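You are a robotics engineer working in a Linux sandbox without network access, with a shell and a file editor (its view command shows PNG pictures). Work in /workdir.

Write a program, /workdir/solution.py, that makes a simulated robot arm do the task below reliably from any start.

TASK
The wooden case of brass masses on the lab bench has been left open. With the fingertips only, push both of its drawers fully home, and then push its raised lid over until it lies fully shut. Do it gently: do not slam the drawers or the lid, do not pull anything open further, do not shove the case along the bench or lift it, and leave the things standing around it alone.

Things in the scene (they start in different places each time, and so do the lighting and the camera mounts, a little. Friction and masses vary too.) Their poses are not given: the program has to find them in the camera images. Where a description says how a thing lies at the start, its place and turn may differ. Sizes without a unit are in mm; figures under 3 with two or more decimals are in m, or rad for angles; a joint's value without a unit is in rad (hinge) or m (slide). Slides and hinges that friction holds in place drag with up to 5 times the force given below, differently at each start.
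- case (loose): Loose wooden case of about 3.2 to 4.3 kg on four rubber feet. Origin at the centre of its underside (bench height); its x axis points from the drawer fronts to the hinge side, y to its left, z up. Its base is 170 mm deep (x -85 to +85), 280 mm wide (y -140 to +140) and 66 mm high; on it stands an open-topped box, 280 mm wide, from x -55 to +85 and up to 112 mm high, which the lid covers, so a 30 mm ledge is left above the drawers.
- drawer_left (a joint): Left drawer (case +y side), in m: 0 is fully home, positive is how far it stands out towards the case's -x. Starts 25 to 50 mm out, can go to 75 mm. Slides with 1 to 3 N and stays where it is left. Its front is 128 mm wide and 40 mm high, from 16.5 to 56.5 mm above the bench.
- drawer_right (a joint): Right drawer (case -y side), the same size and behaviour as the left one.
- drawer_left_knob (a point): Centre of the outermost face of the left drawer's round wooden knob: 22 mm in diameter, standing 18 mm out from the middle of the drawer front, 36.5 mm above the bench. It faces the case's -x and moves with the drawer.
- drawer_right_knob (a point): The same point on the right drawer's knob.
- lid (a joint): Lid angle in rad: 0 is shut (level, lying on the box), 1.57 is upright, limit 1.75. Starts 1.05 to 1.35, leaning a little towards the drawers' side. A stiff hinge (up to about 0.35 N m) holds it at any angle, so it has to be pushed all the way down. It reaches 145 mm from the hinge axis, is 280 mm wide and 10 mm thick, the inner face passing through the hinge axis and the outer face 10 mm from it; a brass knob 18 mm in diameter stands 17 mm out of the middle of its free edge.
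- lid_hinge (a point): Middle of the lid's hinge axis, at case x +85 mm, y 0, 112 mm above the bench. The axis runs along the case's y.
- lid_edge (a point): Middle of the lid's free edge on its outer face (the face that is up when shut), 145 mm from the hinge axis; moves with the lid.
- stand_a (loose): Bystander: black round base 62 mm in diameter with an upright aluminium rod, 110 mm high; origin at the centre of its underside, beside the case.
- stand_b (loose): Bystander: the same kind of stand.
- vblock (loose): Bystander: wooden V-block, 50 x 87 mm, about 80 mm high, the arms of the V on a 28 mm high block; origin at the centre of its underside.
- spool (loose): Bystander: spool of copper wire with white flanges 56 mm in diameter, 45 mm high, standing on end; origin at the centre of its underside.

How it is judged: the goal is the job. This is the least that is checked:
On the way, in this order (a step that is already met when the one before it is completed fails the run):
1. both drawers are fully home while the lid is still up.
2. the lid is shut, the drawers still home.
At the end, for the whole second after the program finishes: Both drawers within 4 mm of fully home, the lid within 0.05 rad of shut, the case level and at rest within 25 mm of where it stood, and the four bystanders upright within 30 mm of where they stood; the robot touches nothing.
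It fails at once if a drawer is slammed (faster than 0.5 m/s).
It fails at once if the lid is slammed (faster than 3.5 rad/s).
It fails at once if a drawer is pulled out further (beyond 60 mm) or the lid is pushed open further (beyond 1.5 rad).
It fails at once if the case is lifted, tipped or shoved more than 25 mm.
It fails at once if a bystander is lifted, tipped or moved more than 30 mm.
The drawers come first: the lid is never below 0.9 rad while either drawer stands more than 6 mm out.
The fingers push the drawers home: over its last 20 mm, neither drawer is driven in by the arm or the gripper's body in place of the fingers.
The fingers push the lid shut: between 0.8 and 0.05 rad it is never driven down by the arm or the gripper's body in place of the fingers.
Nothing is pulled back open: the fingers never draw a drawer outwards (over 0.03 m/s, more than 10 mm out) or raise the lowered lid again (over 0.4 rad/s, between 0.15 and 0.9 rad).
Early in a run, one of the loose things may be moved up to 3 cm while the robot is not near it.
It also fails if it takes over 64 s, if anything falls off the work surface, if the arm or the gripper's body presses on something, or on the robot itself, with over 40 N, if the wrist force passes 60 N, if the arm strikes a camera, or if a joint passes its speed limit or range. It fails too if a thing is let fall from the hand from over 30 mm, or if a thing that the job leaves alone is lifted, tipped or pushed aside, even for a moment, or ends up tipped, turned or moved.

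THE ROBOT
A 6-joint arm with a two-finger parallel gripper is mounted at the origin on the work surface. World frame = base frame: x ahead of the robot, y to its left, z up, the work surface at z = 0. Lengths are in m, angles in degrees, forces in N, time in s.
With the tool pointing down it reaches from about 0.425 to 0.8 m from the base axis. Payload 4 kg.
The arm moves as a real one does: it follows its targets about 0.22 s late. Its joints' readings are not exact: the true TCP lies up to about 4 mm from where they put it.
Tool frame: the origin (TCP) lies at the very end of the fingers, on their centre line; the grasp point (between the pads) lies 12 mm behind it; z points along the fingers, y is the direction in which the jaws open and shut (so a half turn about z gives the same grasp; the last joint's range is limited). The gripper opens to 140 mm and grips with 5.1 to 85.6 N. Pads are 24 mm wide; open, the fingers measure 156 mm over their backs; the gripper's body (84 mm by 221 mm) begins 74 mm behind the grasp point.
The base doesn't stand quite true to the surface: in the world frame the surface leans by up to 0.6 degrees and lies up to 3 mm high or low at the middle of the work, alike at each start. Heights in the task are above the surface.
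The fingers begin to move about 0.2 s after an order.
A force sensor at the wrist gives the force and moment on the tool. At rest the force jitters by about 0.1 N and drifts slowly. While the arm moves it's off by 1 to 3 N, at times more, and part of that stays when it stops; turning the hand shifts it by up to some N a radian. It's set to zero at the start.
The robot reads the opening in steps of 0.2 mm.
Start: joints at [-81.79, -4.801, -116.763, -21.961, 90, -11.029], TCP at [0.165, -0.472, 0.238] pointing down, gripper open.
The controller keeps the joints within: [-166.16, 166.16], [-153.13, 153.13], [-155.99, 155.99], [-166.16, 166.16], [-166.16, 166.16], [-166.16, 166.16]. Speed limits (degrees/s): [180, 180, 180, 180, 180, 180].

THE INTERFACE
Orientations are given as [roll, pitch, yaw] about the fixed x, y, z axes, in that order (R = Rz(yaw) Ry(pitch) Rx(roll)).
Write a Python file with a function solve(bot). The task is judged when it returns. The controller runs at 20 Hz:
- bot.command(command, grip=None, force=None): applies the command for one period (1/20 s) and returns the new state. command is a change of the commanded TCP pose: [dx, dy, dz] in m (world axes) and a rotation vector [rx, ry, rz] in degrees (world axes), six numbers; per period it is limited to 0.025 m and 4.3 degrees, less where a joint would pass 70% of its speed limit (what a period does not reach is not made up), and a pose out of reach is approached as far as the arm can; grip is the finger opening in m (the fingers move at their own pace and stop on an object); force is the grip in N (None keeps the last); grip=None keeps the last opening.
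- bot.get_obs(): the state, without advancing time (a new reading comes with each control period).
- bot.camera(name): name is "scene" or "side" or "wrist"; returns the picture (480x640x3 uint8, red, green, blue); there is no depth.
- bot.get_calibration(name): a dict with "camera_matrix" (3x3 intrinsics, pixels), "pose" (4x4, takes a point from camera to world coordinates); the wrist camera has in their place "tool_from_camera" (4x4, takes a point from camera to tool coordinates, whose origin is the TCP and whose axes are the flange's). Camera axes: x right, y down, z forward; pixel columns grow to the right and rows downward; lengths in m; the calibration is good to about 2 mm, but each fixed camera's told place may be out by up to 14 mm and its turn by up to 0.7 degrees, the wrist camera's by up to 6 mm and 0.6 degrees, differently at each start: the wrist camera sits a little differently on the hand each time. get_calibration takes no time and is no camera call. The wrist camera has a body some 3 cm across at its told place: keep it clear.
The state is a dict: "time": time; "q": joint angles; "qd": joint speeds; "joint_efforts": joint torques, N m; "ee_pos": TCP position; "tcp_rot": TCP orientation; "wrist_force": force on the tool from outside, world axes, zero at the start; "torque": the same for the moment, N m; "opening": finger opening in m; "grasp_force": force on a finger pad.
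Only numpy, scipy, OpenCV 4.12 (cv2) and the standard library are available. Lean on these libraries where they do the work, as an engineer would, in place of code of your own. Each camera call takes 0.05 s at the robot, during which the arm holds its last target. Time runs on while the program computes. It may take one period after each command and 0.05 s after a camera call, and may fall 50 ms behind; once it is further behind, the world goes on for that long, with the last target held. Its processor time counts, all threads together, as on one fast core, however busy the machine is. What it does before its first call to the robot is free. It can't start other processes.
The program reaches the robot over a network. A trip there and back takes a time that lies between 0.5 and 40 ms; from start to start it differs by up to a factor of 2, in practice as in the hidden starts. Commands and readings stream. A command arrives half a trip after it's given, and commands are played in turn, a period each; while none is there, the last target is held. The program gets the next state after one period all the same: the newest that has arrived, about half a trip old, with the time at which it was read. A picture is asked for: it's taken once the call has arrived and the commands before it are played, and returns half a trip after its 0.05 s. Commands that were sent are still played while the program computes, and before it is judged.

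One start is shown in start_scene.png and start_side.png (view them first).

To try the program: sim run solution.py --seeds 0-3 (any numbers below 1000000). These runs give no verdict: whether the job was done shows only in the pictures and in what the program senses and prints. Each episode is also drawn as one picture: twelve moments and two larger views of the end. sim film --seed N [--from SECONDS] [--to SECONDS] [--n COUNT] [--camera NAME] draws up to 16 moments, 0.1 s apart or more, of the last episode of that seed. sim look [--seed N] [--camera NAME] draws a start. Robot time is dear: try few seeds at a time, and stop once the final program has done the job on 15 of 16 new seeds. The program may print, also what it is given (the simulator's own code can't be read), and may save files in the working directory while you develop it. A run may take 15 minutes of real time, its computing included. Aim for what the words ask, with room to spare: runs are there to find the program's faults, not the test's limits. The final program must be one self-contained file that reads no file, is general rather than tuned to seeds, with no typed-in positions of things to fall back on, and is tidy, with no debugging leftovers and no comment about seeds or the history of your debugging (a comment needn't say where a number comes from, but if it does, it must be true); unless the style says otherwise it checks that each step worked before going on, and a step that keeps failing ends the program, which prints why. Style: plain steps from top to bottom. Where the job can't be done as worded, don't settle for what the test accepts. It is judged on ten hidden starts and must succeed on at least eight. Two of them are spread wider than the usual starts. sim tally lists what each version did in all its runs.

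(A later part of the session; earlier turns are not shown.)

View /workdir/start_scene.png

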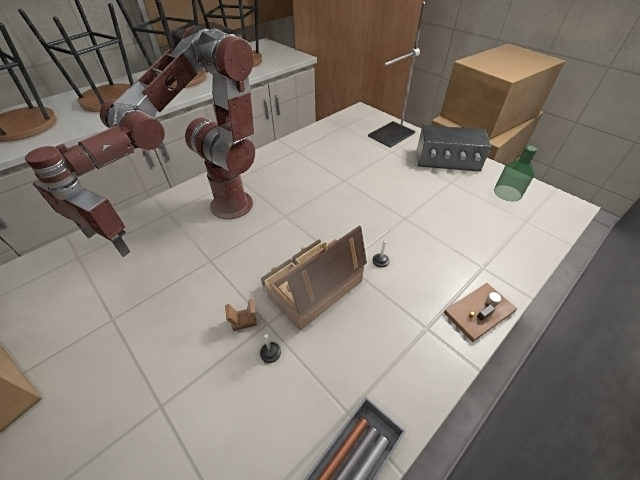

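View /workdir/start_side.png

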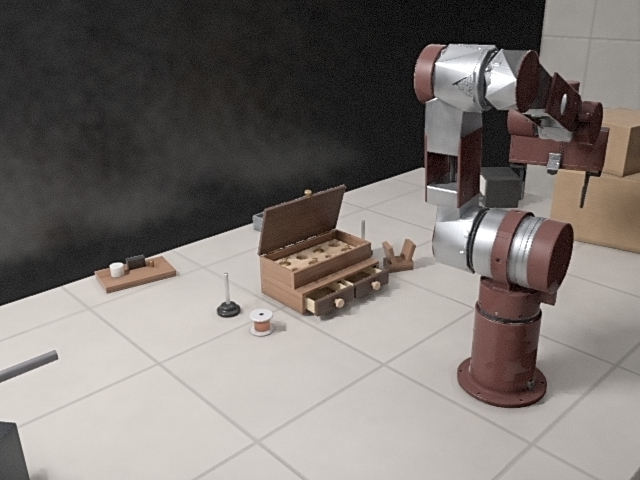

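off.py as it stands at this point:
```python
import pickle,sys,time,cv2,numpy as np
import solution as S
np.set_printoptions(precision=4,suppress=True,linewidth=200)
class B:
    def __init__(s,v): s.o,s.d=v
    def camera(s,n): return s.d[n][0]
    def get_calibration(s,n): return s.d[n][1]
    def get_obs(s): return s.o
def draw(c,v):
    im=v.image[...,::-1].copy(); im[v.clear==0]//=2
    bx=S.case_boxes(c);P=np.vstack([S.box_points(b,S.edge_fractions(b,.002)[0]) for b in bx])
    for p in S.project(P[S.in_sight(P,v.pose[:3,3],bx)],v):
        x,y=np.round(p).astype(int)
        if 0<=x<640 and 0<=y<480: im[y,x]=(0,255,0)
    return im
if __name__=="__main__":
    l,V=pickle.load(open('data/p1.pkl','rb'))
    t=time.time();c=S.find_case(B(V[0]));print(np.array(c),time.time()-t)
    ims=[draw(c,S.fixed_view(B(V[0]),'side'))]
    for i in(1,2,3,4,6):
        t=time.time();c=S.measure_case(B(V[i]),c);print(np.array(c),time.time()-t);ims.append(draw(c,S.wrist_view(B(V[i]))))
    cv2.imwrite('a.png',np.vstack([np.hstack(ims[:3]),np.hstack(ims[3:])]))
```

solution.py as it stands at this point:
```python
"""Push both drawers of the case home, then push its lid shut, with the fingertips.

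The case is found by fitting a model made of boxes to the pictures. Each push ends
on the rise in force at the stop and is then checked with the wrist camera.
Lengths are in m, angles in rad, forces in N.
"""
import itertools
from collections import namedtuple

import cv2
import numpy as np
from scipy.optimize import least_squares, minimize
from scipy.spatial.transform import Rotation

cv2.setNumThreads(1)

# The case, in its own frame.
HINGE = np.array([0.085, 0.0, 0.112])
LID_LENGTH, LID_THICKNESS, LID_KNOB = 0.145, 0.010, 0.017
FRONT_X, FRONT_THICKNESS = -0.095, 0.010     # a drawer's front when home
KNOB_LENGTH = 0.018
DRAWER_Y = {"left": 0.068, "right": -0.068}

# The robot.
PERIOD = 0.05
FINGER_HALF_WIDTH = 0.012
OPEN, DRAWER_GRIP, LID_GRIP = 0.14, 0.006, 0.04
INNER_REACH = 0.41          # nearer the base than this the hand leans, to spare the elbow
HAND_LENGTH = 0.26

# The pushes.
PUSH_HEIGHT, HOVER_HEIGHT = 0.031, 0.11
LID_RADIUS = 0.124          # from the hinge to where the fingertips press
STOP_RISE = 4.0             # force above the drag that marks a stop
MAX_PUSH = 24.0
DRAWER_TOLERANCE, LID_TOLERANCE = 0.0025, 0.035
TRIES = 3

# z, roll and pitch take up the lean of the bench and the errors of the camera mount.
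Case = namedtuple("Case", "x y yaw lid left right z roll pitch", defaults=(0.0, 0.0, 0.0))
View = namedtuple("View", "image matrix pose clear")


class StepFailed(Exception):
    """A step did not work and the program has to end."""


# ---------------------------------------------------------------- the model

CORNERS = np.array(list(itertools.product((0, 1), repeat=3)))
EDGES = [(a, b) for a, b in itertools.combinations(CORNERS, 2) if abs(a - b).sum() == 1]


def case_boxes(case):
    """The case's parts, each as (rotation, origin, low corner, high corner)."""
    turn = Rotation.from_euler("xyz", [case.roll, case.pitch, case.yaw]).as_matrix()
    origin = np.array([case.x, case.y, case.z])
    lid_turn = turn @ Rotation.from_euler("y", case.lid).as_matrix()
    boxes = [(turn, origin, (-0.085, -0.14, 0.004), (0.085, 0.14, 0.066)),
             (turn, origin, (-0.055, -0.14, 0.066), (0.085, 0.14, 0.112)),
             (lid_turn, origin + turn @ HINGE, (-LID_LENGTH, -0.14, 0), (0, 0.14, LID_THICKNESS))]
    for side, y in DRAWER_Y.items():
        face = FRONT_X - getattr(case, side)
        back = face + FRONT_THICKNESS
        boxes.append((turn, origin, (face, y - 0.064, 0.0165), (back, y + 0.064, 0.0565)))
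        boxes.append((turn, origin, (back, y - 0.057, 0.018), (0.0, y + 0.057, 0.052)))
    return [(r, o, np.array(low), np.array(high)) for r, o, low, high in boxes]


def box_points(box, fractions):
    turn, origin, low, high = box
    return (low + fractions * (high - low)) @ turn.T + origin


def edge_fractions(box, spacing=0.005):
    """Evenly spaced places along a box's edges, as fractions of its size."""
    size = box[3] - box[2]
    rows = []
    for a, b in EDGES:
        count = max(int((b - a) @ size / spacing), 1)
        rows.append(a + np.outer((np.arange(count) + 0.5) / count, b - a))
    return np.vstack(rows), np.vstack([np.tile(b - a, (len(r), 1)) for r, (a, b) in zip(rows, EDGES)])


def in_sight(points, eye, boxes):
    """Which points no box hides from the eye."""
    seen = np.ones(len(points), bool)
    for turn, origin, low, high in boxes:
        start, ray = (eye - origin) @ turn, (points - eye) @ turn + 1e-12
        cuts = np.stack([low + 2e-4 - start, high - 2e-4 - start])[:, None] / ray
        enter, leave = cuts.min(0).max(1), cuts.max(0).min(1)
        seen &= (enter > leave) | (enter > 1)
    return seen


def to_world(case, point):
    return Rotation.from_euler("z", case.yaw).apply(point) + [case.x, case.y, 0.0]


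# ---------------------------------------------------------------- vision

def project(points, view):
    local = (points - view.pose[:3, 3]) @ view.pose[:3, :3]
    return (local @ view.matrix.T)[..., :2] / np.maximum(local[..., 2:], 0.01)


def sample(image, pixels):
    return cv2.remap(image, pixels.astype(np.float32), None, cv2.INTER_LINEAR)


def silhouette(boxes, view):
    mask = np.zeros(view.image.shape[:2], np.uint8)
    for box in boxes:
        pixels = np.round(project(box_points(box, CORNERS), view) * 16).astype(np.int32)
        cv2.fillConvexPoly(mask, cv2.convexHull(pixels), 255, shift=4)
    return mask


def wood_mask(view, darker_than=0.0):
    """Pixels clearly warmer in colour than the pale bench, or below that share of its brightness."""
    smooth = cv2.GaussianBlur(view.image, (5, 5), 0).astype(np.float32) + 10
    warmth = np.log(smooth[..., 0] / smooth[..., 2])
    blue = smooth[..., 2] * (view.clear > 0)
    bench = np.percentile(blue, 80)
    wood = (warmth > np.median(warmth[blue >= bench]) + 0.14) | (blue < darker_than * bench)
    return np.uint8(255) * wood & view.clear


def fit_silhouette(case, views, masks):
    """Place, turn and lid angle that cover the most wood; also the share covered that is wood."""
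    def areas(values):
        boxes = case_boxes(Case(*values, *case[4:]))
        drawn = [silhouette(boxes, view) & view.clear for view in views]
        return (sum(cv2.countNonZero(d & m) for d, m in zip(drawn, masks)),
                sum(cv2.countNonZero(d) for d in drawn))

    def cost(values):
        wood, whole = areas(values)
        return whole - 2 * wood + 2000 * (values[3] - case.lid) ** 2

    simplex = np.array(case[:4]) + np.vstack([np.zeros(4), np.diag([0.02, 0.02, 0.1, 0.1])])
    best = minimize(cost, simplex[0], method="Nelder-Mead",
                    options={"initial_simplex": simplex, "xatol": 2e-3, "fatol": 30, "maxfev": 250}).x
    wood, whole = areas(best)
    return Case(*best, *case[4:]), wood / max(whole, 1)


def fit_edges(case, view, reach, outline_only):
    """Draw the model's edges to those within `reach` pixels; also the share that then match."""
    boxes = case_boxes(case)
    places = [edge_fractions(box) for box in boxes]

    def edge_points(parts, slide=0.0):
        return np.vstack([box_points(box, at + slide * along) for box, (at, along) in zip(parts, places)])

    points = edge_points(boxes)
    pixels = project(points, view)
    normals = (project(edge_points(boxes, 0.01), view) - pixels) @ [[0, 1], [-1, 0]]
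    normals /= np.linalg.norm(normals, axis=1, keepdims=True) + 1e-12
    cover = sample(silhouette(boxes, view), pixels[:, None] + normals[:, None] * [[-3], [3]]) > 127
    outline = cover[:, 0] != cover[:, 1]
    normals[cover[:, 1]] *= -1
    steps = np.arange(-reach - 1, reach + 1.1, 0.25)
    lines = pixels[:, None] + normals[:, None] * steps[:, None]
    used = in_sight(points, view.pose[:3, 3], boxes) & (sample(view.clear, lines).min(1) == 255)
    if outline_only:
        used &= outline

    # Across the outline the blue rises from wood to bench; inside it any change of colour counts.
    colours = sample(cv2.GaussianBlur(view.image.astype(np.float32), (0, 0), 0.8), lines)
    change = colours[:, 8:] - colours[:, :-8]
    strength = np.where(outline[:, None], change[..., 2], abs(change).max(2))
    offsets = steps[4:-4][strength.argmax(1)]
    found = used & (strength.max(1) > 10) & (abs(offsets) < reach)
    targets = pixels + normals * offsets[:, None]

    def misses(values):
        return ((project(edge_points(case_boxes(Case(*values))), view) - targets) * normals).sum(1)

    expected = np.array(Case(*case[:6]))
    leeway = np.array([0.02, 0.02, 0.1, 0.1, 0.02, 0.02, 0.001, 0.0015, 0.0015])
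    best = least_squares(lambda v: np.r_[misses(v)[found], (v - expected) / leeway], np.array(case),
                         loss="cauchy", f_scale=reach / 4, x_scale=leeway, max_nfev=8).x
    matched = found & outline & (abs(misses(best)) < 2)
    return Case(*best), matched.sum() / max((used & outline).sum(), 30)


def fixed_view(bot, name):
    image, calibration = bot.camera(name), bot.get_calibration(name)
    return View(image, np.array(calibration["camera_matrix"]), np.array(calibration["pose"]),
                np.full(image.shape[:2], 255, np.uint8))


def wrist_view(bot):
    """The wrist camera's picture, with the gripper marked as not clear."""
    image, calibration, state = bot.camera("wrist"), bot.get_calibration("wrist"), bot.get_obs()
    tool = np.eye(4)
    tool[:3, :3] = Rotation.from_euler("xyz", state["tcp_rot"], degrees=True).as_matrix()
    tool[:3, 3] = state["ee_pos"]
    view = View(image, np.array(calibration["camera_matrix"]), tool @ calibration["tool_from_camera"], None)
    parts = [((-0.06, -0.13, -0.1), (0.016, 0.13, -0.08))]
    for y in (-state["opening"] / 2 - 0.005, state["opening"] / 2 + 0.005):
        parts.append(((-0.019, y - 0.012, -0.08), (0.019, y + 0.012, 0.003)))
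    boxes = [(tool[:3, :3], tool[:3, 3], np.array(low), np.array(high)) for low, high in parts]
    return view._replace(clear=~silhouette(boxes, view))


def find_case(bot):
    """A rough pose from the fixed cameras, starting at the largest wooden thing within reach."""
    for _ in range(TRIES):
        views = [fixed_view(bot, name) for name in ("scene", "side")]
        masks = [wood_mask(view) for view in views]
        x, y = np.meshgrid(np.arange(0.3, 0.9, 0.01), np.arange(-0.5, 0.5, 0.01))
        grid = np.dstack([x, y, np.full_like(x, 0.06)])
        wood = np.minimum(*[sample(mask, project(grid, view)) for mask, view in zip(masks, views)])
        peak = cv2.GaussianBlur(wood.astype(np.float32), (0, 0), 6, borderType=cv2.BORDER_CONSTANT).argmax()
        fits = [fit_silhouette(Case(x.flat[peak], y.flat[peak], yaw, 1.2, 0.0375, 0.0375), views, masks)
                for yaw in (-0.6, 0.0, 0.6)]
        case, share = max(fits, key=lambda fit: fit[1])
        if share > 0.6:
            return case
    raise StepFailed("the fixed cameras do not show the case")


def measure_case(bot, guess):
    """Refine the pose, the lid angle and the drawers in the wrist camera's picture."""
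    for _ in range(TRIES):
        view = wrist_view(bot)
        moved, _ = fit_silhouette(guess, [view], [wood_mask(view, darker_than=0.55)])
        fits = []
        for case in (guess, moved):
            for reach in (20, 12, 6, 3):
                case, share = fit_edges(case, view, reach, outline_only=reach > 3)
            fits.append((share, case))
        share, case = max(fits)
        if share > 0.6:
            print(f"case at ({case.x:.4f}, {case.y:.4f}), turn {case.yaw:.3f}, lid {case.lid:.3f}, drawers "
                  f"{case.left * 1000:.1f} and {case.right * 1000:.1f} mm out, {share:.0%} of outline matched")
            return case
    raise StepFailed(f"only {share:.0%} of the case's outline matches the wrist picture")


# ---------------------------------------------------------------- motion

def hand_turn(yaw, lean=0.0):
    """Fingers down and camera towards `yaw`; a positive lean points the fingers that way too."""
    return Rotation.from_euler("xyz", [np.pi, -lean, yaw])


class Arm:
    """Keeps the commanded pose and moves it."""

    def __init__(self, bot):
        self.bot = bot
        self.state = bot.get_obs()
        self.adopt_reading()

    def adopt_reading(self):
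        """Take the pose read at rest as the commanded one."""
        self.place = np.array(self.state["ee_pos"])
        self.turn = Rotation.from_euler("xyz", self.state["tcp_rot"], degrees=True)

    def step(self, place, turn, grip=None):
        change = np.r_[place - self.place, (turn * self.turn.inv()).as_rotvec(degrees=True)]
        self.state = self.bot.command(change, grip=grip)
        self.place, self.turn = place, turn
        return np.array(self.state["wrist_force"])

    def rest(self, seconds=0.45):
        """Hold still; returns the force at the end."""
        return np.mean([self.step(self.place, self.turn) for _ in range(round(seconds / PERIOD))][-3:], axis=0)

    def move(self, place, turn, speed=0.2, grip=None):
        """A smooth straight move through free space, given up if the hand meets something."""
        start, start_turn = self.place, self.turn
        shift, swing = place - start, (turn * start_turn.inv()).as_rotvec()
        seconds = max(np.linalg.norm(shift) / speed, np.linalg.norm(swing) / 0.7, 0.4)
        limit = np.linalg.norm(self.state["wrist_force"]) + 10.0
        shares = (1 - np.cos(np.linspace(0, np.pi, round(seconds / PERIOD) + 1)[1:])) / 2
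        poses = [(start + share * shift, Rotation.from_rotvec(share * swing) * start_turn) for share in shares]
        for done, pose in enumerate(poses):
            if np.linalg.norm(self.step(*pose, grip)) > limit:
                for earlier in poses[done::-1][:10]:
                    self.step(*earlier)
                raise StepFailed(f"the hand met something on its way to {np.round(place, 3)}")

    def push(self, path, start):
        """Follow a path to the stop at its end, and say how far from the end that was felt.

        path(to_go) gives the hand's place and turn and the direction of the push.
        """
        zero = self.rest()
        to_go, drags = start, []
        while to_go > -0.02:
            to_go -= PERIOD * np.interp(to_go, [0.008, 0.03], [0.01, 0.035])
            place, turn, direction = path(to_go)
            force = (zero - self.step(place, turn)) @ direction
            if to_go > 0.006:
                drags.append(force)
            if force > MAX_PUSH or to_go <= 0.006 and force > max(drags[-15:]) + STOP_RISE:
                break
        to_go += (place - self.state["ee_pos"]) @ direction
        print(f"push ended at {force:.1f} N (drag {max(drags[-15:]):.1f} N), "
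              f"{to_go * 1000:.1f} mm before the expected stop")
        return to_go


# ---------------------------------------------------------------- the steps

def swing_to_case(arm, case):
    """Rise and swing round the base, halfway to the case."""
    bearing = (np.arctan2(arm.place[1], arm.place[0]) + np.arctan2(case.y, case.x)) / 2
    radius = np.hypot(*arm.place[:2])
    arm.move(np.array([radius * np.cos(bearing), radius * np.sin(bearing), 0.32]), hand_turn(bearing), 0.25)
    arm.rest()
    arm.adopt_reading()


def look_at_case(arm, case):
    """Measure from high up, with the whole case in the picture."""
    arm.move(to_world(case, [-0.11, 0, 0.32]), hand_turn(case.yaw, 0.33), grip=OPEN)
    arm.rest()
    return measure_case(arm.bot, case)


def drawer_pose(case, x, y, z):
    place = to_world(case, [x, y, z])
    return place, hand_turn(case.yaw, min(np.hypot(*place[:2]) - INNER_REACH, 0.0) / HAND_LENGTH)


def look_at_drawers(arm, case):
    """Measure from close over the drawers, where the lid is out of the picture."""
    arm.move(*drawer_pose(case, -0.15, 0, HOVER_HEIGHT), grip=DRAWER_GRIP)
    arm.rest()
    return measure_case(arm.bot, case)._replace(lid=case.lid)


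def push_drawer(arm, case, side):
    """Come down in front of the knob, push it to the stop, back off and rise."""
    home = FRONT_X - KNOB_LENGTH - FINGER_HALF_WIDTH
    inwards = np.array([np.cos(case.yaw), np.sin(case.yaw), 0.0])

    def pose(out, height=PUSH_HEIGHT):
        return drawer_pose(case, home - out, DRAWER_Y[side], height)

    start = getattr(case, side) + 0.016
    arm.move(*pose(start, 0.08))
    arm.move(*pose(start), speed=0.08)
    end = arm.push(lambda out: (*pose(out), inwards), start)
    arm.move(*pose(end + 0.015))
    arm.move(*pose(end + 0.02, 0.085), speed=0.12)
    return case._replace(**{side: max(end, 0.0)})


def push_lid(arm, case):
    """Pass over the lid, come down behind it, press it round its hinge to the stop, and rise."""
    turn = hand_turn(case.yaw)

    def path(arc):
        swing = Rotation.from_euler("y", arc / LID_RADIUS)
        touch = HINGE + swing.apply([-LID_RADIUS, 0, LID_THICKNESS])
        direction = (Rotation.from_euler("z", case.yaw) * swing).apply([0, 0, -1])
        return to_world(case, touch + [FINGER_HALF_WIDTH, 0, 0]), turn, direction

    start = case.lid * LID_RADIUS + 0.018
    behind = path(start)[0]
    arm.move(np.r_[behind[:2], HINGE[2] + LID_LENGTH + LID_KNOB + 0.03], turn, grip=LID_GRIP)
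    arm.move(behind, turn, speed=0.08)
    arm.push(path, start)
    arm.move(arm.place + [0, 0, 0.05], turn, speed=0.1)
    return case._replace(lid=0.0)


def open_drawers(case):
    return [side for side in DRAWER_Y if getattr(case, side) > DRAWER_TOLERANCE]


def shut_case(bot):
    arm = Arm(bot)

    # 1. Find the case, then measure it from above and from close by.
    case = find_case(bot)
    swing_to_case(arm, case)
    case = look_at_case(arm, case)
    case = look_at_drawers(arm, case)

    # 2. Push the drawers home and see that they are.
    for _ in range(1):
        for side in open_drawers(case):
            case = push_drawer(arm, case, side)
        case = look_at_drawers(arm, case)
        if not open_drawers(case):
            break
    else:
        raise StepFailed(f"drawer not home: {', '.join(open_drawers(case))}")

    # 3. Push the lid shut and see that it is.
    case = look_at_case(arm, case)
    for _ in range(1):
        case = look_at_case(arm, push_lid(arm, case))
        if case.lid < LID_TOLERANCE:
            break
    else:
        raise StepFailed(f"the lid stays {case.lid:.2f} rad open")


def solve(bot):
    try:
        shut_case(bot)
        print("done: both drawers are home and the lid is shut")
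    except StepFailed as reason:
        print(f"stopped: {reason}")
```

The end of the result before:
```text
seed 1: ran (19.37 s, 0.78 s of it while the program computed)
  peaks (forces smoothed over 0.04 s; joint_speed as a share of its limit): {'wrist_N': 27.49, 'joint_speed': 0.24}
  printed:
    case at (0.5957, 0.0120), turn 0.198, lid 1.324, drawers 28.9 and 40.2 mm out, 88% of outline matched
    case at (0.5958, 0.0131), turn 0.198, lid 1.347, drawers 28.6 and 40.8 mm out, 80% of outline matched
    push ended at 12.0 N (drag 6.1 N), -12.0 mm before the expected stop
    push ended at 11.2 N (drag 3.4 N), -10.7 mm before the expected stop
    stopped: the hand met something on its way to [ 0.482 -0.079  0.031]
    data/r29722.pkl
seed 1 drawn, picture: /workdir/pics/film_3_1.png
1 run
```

```bash
cd /workdir; cat > tr.py <<'E'
import pickle,sys,numpy as np
np.set_printoptions(precision=1,suppress=True,linewidth=200)
l,P=pickle.load(open(sys.argv[1],'rb'));a,b=map(float,sys.argv[2:4]);k=int(sys.argv[4])
for c,o in l[::k]:
    if a<o['time']<b: print('%.2f'%o['time'],c[:3]*1e3,o['ee_pos']*1e3,o['wrist_force'],o['tcp_rot'][1].round(2))
E
python3 tr.py data/r29722.pkl 10.5 15 2;python3 tr.py data/r29722.pkl 18.6 20 1
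```

View /workdir/pics/film_3_1.png

```text
10.57 [0.5 0.1 0. ] [464.4  55.9  31. ] [-5.6 -1.   5. ] 0.07
10.67 [0.5 0.1 0. ] [465.4  56.1  31. ] [-5.6 -1.   5.3] 0.07
10.77 [0.5 0.1 0. ] [466.4  56.3  31. ] [-5.5 -1.2  5.1] 0.07
10.87 [0.5 0.1 0. ] [467.4  56.4  31. ] [-5.7 -1.1  5.2] 0.07
10.97 [0.5 0.1 0. ] [468.4  56.6  31. ] [-5.5 -1.1  5.5] 0.07
11.07 [0.5 0.1 0. ] [469.3  56.8  31. ] [-5.6 -1.1  5.5] 0.07
11.17 [0.5 0.1 0. ] [470.3  57.   31. ] [-5.3 -1.4  5.4] 0.07
11.27 [0.5 0.1 0. ] [471.3  57.2  31. ] [-5.5 -1.3  5.2] 0.07
11.37 [0.5 0.1 0. ] [471.7  57.2  30.7] [-12.   -1.5  11.2] 0.15
11.47 [-1.9 -0.4  0. ] [471.8  57.1  30.3] [-18.5  -2.   17. ] 0.25
11.57 [-3.3 -0.7  0. ] [471.8  57.1  30.3] [-16.   -2.3  14.8] 0.26
11.67 [-2.8 -0.6  0. ] [470.7  57.7  30.5] [ 0.6  0.3 -0.4] 0.09
11.77 [-0.7 -0.1  0. ] [465.9  57.3  30.6] [ 0.2  0.4 -0.2] 0.08
11.87 [-0.4 -0.1  4.7] [461.4  56.4  30.8] [-0.4  0.6 -0.1] 0.06
11.97 [-0.8 -0.2  8.8] [458.7  55.6  32.7] [ 0.4  0.  -1.1] 0.08
12.07 [-0.8 -0.2  8.8] [456.8  55.1  40.4] [ 0.3  0.7 -1.7] 0.13
12.17 [-0.4 -0.1  4.7] [455.9  54.8  54.2] [-0.   1.1 -1. ] 0.03
12.27 [-0.3 -1.8 -0.1] [455.6  54.5  69.5] [0.3 1.  0.2] -0.19
12.37 [-1.3 -8.5 -0.3] [454.6  54.   79.5] [-0.3  1.1  0.2] -0.29
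12.47 [ -2.  -13.6  -0.5] [453.4  48.7  83.7] [0.2 2.3 1. ] -0.29
12.57 [ -2.3 -15.9  -0.6] [450.3  34.5  83.7] [0.4 2.1 0.3] -0.1
12.67 [ -2.2 -15.1  -0.5] [446.7  12.   83. ] [0.5 1.3 0.8] 0.04
12.77 [ -1.7 -11.3  -0.4] [443.  -15.6  82.3] [-0.5 -0.2  0.7] 0.05
12.87 [-0.8 -5.3 -0.2] [439.  -43.4  81.5] [ 0.7 -0.3 -0.6] 0.06
12.97 [ 0.   0.  -0.8] [435.6 -66.   81.2] [-0.  -0.5  0.5] 0.03
13.07 [ 0.   0.  -3.9] [433.5 -79.6  80.9] [-0.2 -0.5  0.1] -0.03
13.17 [ 0.   0.  -5.9] [433.1 -85.4  78.7] [-0.1  0.6  1. ] -0.13
13.27 [ 0.  -0.  -6.3] [432.8 -87.5  72.3] [0.6 1.1 0.4] -0.14
13.37 [ 0.   0.  -5.1] [432.6 -88.3  62.3] [0.3 0.8 0.4] -0.09
13.47 [ 0.   0.  -2.4] [432.3 -88.6  51. ] [-0.1 -0.  -0.1] -0.01
13.57 [0. 0. 0.] [431.7 -88.5  41. ] [ 0.1  0.3 -0.4] 0.08
13.67 [0. 0. 0.] [431.3 -88.4  34.9] [ 0.5  0.7 -0.9] 0.12
13.77 [0. 0. 0.] [431.8 -88.7  32.9] [ 0.3  0.7 -0.5] 0.02
13.87 [0. 0. 0.] [432.2 -88.9  32.5] [ 0.4  0.8 -0.4] -0.06
13.97 [0. 0. 0.] [432.2 -89.   32.2] [-0.1  0.7 -0.5] -0.08
14.07 [1.7 0.3 0. ] [432.1 -89.   31.9] [0.  0.5 0. ] -0.07
14.17 [1.7 0.3 0. ] [432.7 -88.9  31.5] [-0.1  0.5  0.1] -0.04
14.27 [1.7 0.3 0. ] [435.4 -88.6  31.6] [-0.1  0.3 -0.1] -0.06
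14.37 [1.7 0.3 0. ] [438.5 -87.9  31.5] [-0.3  0.5 -0.1] -0.06
14.47 [1.7 0.3 0. ] [441.8 -87.1  31.5] [-0.2  1.2 -0.5] -0.05
14.57 [1.7 0.3 0. ] [445.1 -86.3  31.4] [-0.3  0.7 -0.4] -0.04
14.67 [1.7 0.3 0. ] [448.4 -85.7  31.4] [-2.5  1.1  1.8] -0.01
14.77 [1.7 0.3 0. ] [451.5 -85.1  31.2] [-2.7  0.4  1.5] 0.03
14.87 [1.6 0.3 0. ] [455.  -84.4  31.2] [-3.2  0.1  1.7] 0.03
14.97 [1.4 0.3 0. ] [458.4 -83.8  31.3] [-3.1 -0.2  1.5] 0.02
```

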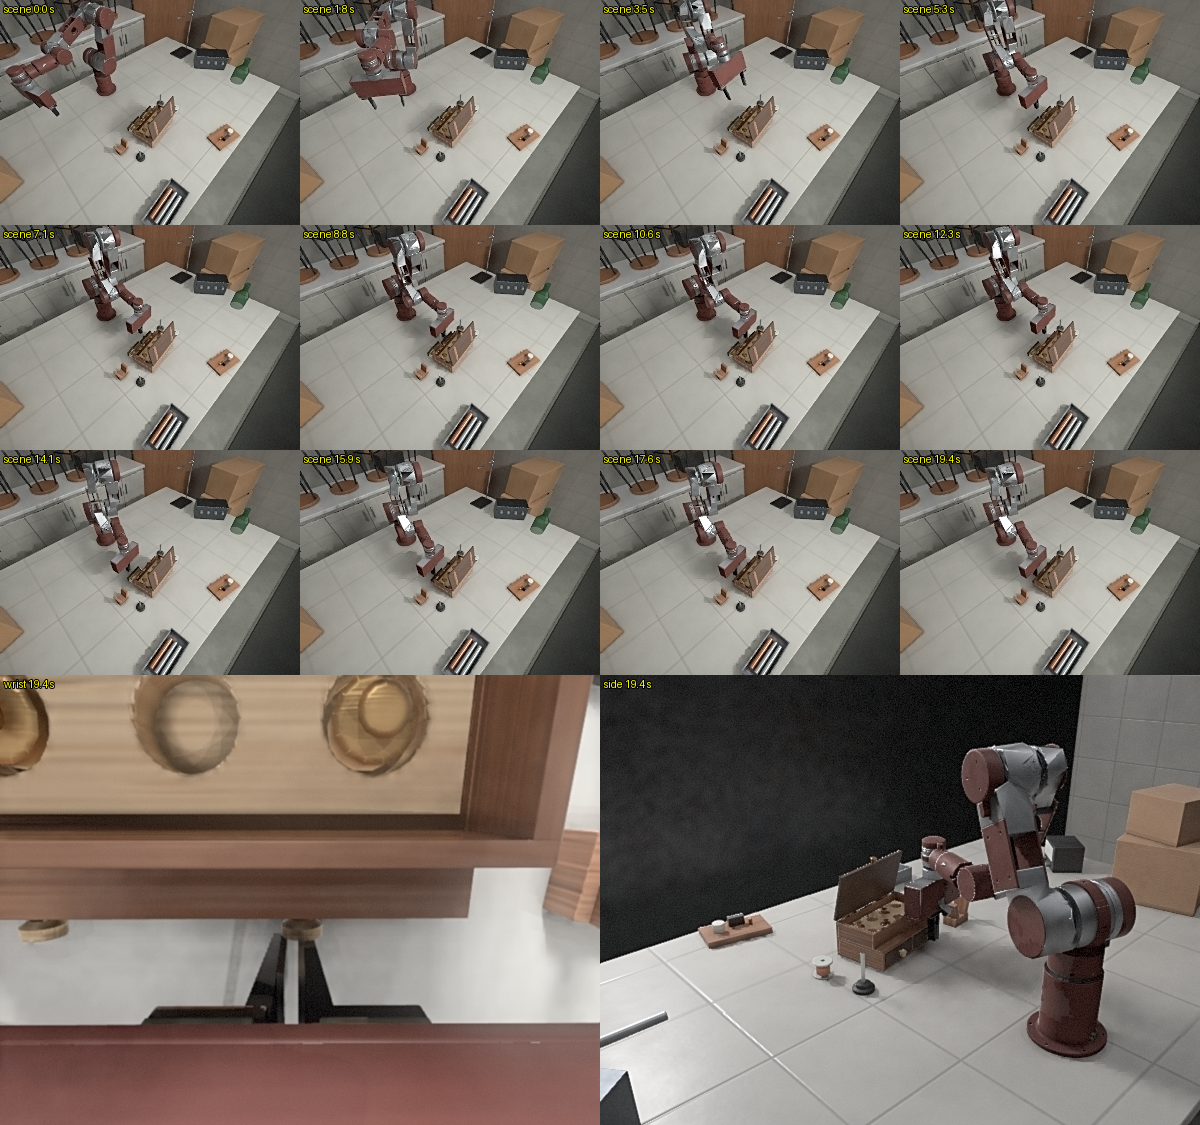

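```bash
cd /workdir; cat > ed.py <<'E'
s=open('solution.py').read()
def rep(a,b):
    global s
    assert a in s,a
    s=s.replace(a,b); open('solution.py','w').write(s)
def between(a,b): return s[s.index(a):s.index(b)]
E
python3 - <<'E'
from ed import *
rep("-0.095, 0.010 ","-0.085, 0.010 ")
rep("STOP_RISE = 4.0             # force above the drag that marks a stop","STOP_RISES = (3, 10, 18)    # force above the drag that marks a stop, firmer at each try")
rep(between("    def push(self","# ---------------------------------------------------------------- the steps"),'''    def push(self, path, start, rise):
        """Follow a path until its stop is felt, then ease off; returns where the hand got to.

        path(to_go) gives the hand's place and turn and the direction of the push,
        to_go being the distance before the expected stop.
        """
        zero = self.rest()
        to_go, forces = start, [0.0] * 20
        while to_go > -0.014:
            to_go -= PERIOD * np.interp(to_go, [0.005, 0.03], [0.005, 0.035])
            place, turn, direction = path(to_go)
            forces.append((zero - self.step(place, turn)) @ direction)
            drag = max(forces[-20:-8])
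            if forces[-1] > MAX_PUSH or (to_go < 0.01 and forces[-1] > drag + rise):
                break
        to_go += (place - self.state["ee_pos"]) @ direction
        self.step(*path(to_go + 0.004)[:2])
        self.rest(0.3)
        print(f"push ended at {forces[-1]:.1f} N (drag {drag:.1f} N), {to_go * 1000:.1f} mm before the expected stop")
        return to_go


''')
rep("def push_drawer(arm, case, side):","def push_drawer(arm, case, side, rise):")
rep("inwards), start)","inwards), start, rise)")
rep("    return case._replace(**{side: max(end, 0.0)})","    # Taken as still a little out, so that the next picture has to show it home.\n    return case._replace(**{side: max(end, 0.0) + 0.005})")
rep("def push_lid(arm, case):","def push_lid(arm, case, rise):")
rep("    arm.push(path, start)","    end = arm.push(path, start, rise)")
rep("case._replace(lid=0.0)","case._replace(lid=max(end, 0.0) / LID_RADIUS)")
rep("for _ in range(1):","for rise in STOP_RISES:")
rep("push_drawer(arm, case, side)\n","push_drawer(arm, case, side, rise)\n")
rep("push_lid(arm, case))","push_lid(arm, case, rise))")
rep("-0.15, 0, HOVER","-0.155, 0, HOVER")
E
cat solution.py rec.txt > dev.py; sim run dev.py --seeds 1-2
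```

```text
seed 1: ran (35.89 s, 1.51 s of it while the program computed)
  peaks (forces smoothed over 0.04 s; joint_speed as a share of its limit): {'wrist_N': 16.36, 'joint_speed': 0.51}
  printed:
    case at (0.5958, 0.0121), turn 0.199, lid 1.333, drawers 38.2 and 50.2 mm out, 88% of outline matched
    case at (0.5957, 0.0132), turn 0.198, lid 1.333, drawers 38.6 and 50.9 mm out, 80% of outline matched
    push ended at 10.0 N (drag 5.9 N), -2.0 mm before the expected stop
    push ended at 6.3 N (drag 3.2 N), -0.7 mm before the expected stop
    case at (0.5957, 0.0135), turn 0.197, lid 1.343, drawers 1.9 and 1.7 mm out, 99% of outline matched
    case at (0.5966, 0.0121), turn 0.199, lid 1.328, drawers 2.1 and 2.5 mm out, 92% of outline matched
    push ended at 7.2 N (drag 4.1 N), -0.1 mm before the expected stop
    case at (0.5957, 0.0119), turn 0.199, lid 0.020, drawers 1.6 and 1.6 mm out, 96% of outline matched
    done: both drawers are home and the lid is shut
    data/r29722.pkl
seed 2: ran (36.83 s, 1.54 s of it while the program computed)
  peaks (forces smoothed over 0.04 s; joint_speed as a share of its limit): {'wrist_N': 21.27, 'joint_speed': 0.5}
  printed:
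    case at (0.5834, -0.0214), turn 0.015, lid 1.143, drawers 46.7 and 44.4 mm out, 80% of outline matched
    case at (0.5829, -0.0199), turn 0.017, lid 1.143, drawers 49.0 and 45.8 mm out, 76% of outline matched
    push ended at 12.3 N (drag 7.4 N), -3.5 mm before the expected stop
    push ended at 12.6 N (drag 7.3 N), -3.0 mm before the expected stop
    case at (0.5791, -0.0193), turn 0.017, lid 1.167, drawers 0.2 and -0.0 mm out, 87% of outline matched
    case at (0.5850, -0.0212), turn 0.017, lid 1.150, drawers 2.9 and 3.2 mm out, 94% of outline matched
    push ended at 12.8 N (drag 7.7 N), -0.3 mm before the expected stop
    case at (0.5826, -0.0212), turn 0.017, lid -0.008, drawers 1.3 and 1.5 mm out, 95% of outline matched
    done: both drawers are home and the lid is shut
    data/r42595.pkl
seed 1 drawn, picture: /workdir/pics/film_5_1.png
seed 2 drawn, picture: /workdir/pics/film_5_2.png
2 run
```

View /workdir/pics/film_5_2.png

```bash
cd /workdir; python3 tr.py data/r42595.pkl 26 35 5; cat > rp.py <<'E'
from off import *
ims=[]
for f in sys.argv[1:]:
    l,P=pickle.load(open(f,'rb'));print(f)
    c=S.find_case(B((P[0][0],{**P[0][1],**P[1][1]})))
    for i,p in enumerate(P[2:7]):
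        if i==2:c=c._replace(left=.005,right=.005)
        if i==4:c=c._replace(lid=0)
        c=S.measure_case(B(p),c);v=S.wrist_view(B(p))
        if i in(1,2,4): ims.append(cv2.resize(draw(c,v)[:300],None,fx=1.6,fy=1.6))
cv2.imwrite('a.png',np.hstack([np.vstack(ims[i:i+3]) for i in range(0,min(len(ims),6),3)]))
E
python3 rp.py data/r29722.pkl data/r42595.pkl
```

View /workdir/a.png

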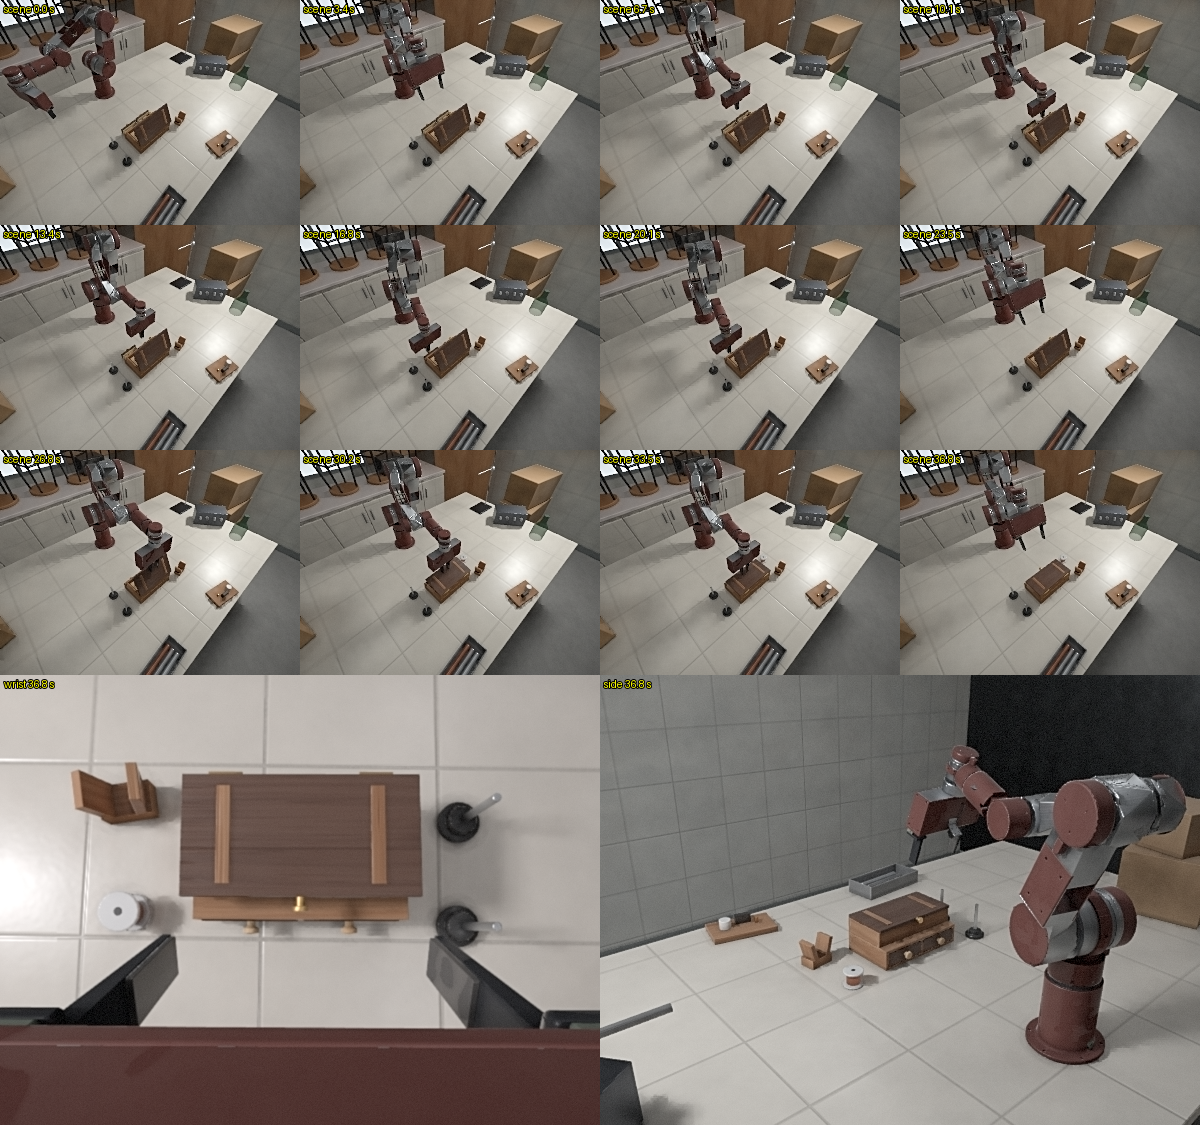

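```text
26.21 [-1.7 -0.  -0.5] [654.9 -18.9 232.7] [-0.1  0.2 -0.2] 0.06
26.46 [-1.7 -0.  -0.6] [647.2 -19.5 231.7] [-0.  -0.2 -0.4] -0.04
26.71 [-1.6 -0.  -0.7] [640.1 -19.8 229.9] [10.1 -0.2 -3.3] -0.25
26.96 [-1.6 -0.  -0.8] [632.4 -19.9 227. ] [ 8.7 -0.  -2.9] -0.31
27.21 [-1.5 -0.  -0.9] [624.7 -20.  223.4] [ 9.8  0.1 -2.7] -0.35
27.46 [-1.4 -0.  -1. ] [617.4 -20.1 219.3] [ 9.2  0.1 -2.2] -0.41
27.71 [-1.3 -0.  -1.1] [610.4 -20.1 214.7] [ 9.5  0.7 -0.9] -0.46
27.96 [-1.3 -0.  -1.2] [603.9 -20.2 209.7] [ 9.   0.9 -0.2] -0.52
28.21 [-1.2 -0.  -1.3] [597.8 -20.3 204.3] [7.6 0.7 1.9] -0.58
28.46 [-1.1 -0.  -1.4] [592.  -20.3 198.4] [5.9 1.4 4. ] -0.63
28.71 [-1.  -0.  -1.5] [586.1 -20.4 191.2] [2.5 1.3 6.7] -0.56
28.96 [-0.9 -0.  -1.5] [581.  -20.5 184. ] [-0.7  1.9  8.4] -0.55
29.21 [-0.8 -0.  -1.6] [576.4 -20.5 176.8] [-1.9  1.5  8.8] -0.56
29.46 [-0.7 -0.  -1.6] [572.3 -20.6 169.1] [-3.1  2.1  9. ] -0.55
29.71 [-0.5 -0.  -1.6] [568.5 -20.6 160.6] [-5.5  2.3  9.4] -0.48
29.96 [-0.3 -0.  -1.2] [565.5 -20.7 152.1] [-6.   1.5  8.5] -0.42
30.21 [-0.2 -0.  -0.9] [563.4 -20.7 145.2] [-6.3  2.5  8.1] -0.37
30.46 [-0.1 -0.  -0.7] [562.2 -20.7 140.1] [-6.6  2.   7.8] -0.34
30.71 [-0.1 -0.  -0.5] [561.3 -20.7 136.2] [-6.9  2.   7.7] -0.31
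30.96 [-0.  -0.  -0.4] [560.8 -20.7 133.4] [-7.1  1.9  7.7] -0.29
31.21 [-0.  -0.  -0.3] [560.4 -20.6 131.3] [-7.2  1.9  7.6] -0.27
31.46 [-0.  -0.  -0.2] [560.1 -20.6 129.7] [-7.2  2.1  7.3] -0.26
31.71 [-0.  -0.  -0.2] [559.9 -20.6 128.4] [-7.3  2.1  7.5] -0.25
31.96 [-0.  -0.  -0.2] [559.8 -20.6 127. ] [-7.6  2.4  7. ] -0.24
32.21 [-0.  -0.  -0.2] [559.7 -20.7 125.9] [-7.3  2.2  7. ] -0.25
32.46 [-0.  -0.  -0.3] [559.6 -20.6 124.5] [-7.6  2.2  7.2] -0.24
32.71 [-0.  -0.  -0.3] [559.4 -20.6 123.2] [-8.   2.   7.3] -0.23
32.96 [-0.  -0.  -0.3] [559.3 -20.6 121.9] [-8.8  2.1  7.7] -0.22
33.21 [0. 0. 0.] [559.2 -20.7 121.9] [ 0.1  1.6 -0. ] -0.2
33.46 [0.  0.  1.2] [559.4 -21.6 125.9] [-0.1  0.1 -0.2] -0.1
33.71 [0.  0.  7.7] [558.3 -21.3 132.5] [-0.3 -0.3 -1.1] 0.15
33.96 [-0.7 -0.   1.2] [560.1 -21.6 163.8] [-0.  -0.6  0.1] -0.2
34.21 [-6.5 -0.1 11.3] [554.4 -21.4 182.4] [ 1.2  0.3 -1. ] -1.03
34.46 [-7.2 -0.1 12.4] [529.3 -22.  229. ] [ 0.3 -0.6 -0.9] -6.75
34.71 [-2.1 -0.   3.6] [496.3 -22.8 290.4] [-0.9 -0.5  0. ] -14.74
34.96 [0. 0. 0.] [478.7 -22.8 319.2] [-0.9  0.4  0.3] -18.69
data/r29722.pkl
case at (0.5958, 0.0121), turn 0.199, lid 1.333, drawers 38.2 and 50.2 mm out, 88% of outline matched
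case at (0.5957, 0.0132), turn 0.198, lid 1.333, drawers 38.6 and 50.9 mm out, 80% of outline matched
case at (0.5957, 0.0135), turn 0.197, lid 1.343, drawers 1.9 and 1.7 mm out, 99% of outline matched
case at (0.5965, 0.0121), turn 0.199, lid 1.329, drawers 2.0 and 2.4 mm out, 92% of outline matched
case at (0.5959, 0.0119), turn 0.199, lid 0.022, drawers 1.7 and 1.7 mm out, 95% of outline matched
data/r42595.pkl
case at (0.5834, -0.0214), turn 0.015, lid 1.143, drawers 46.7 and 44.4 mm out, 80% of outline matched
case at (0.5829, -0.0199), turn 0.017, lid 1.143, drawers 49.0 and 45.8 mm out, 76% of outline matched
case at (0.5791, -0.0193), turn 0.017, lid 1.167, drawers 0.2 and -0.0 mm out, 87% of outline matched
case at (0.5850, -0.0212), turn 0.017, lid 1.150, drawers 2.9 and 3.2 mm out, 94% of outline matched
case at (0.5828, -0.0212), turn 0.017, lid -0.006, drawers 1.4 and 1.6 mm out, 91% of outline matched
```

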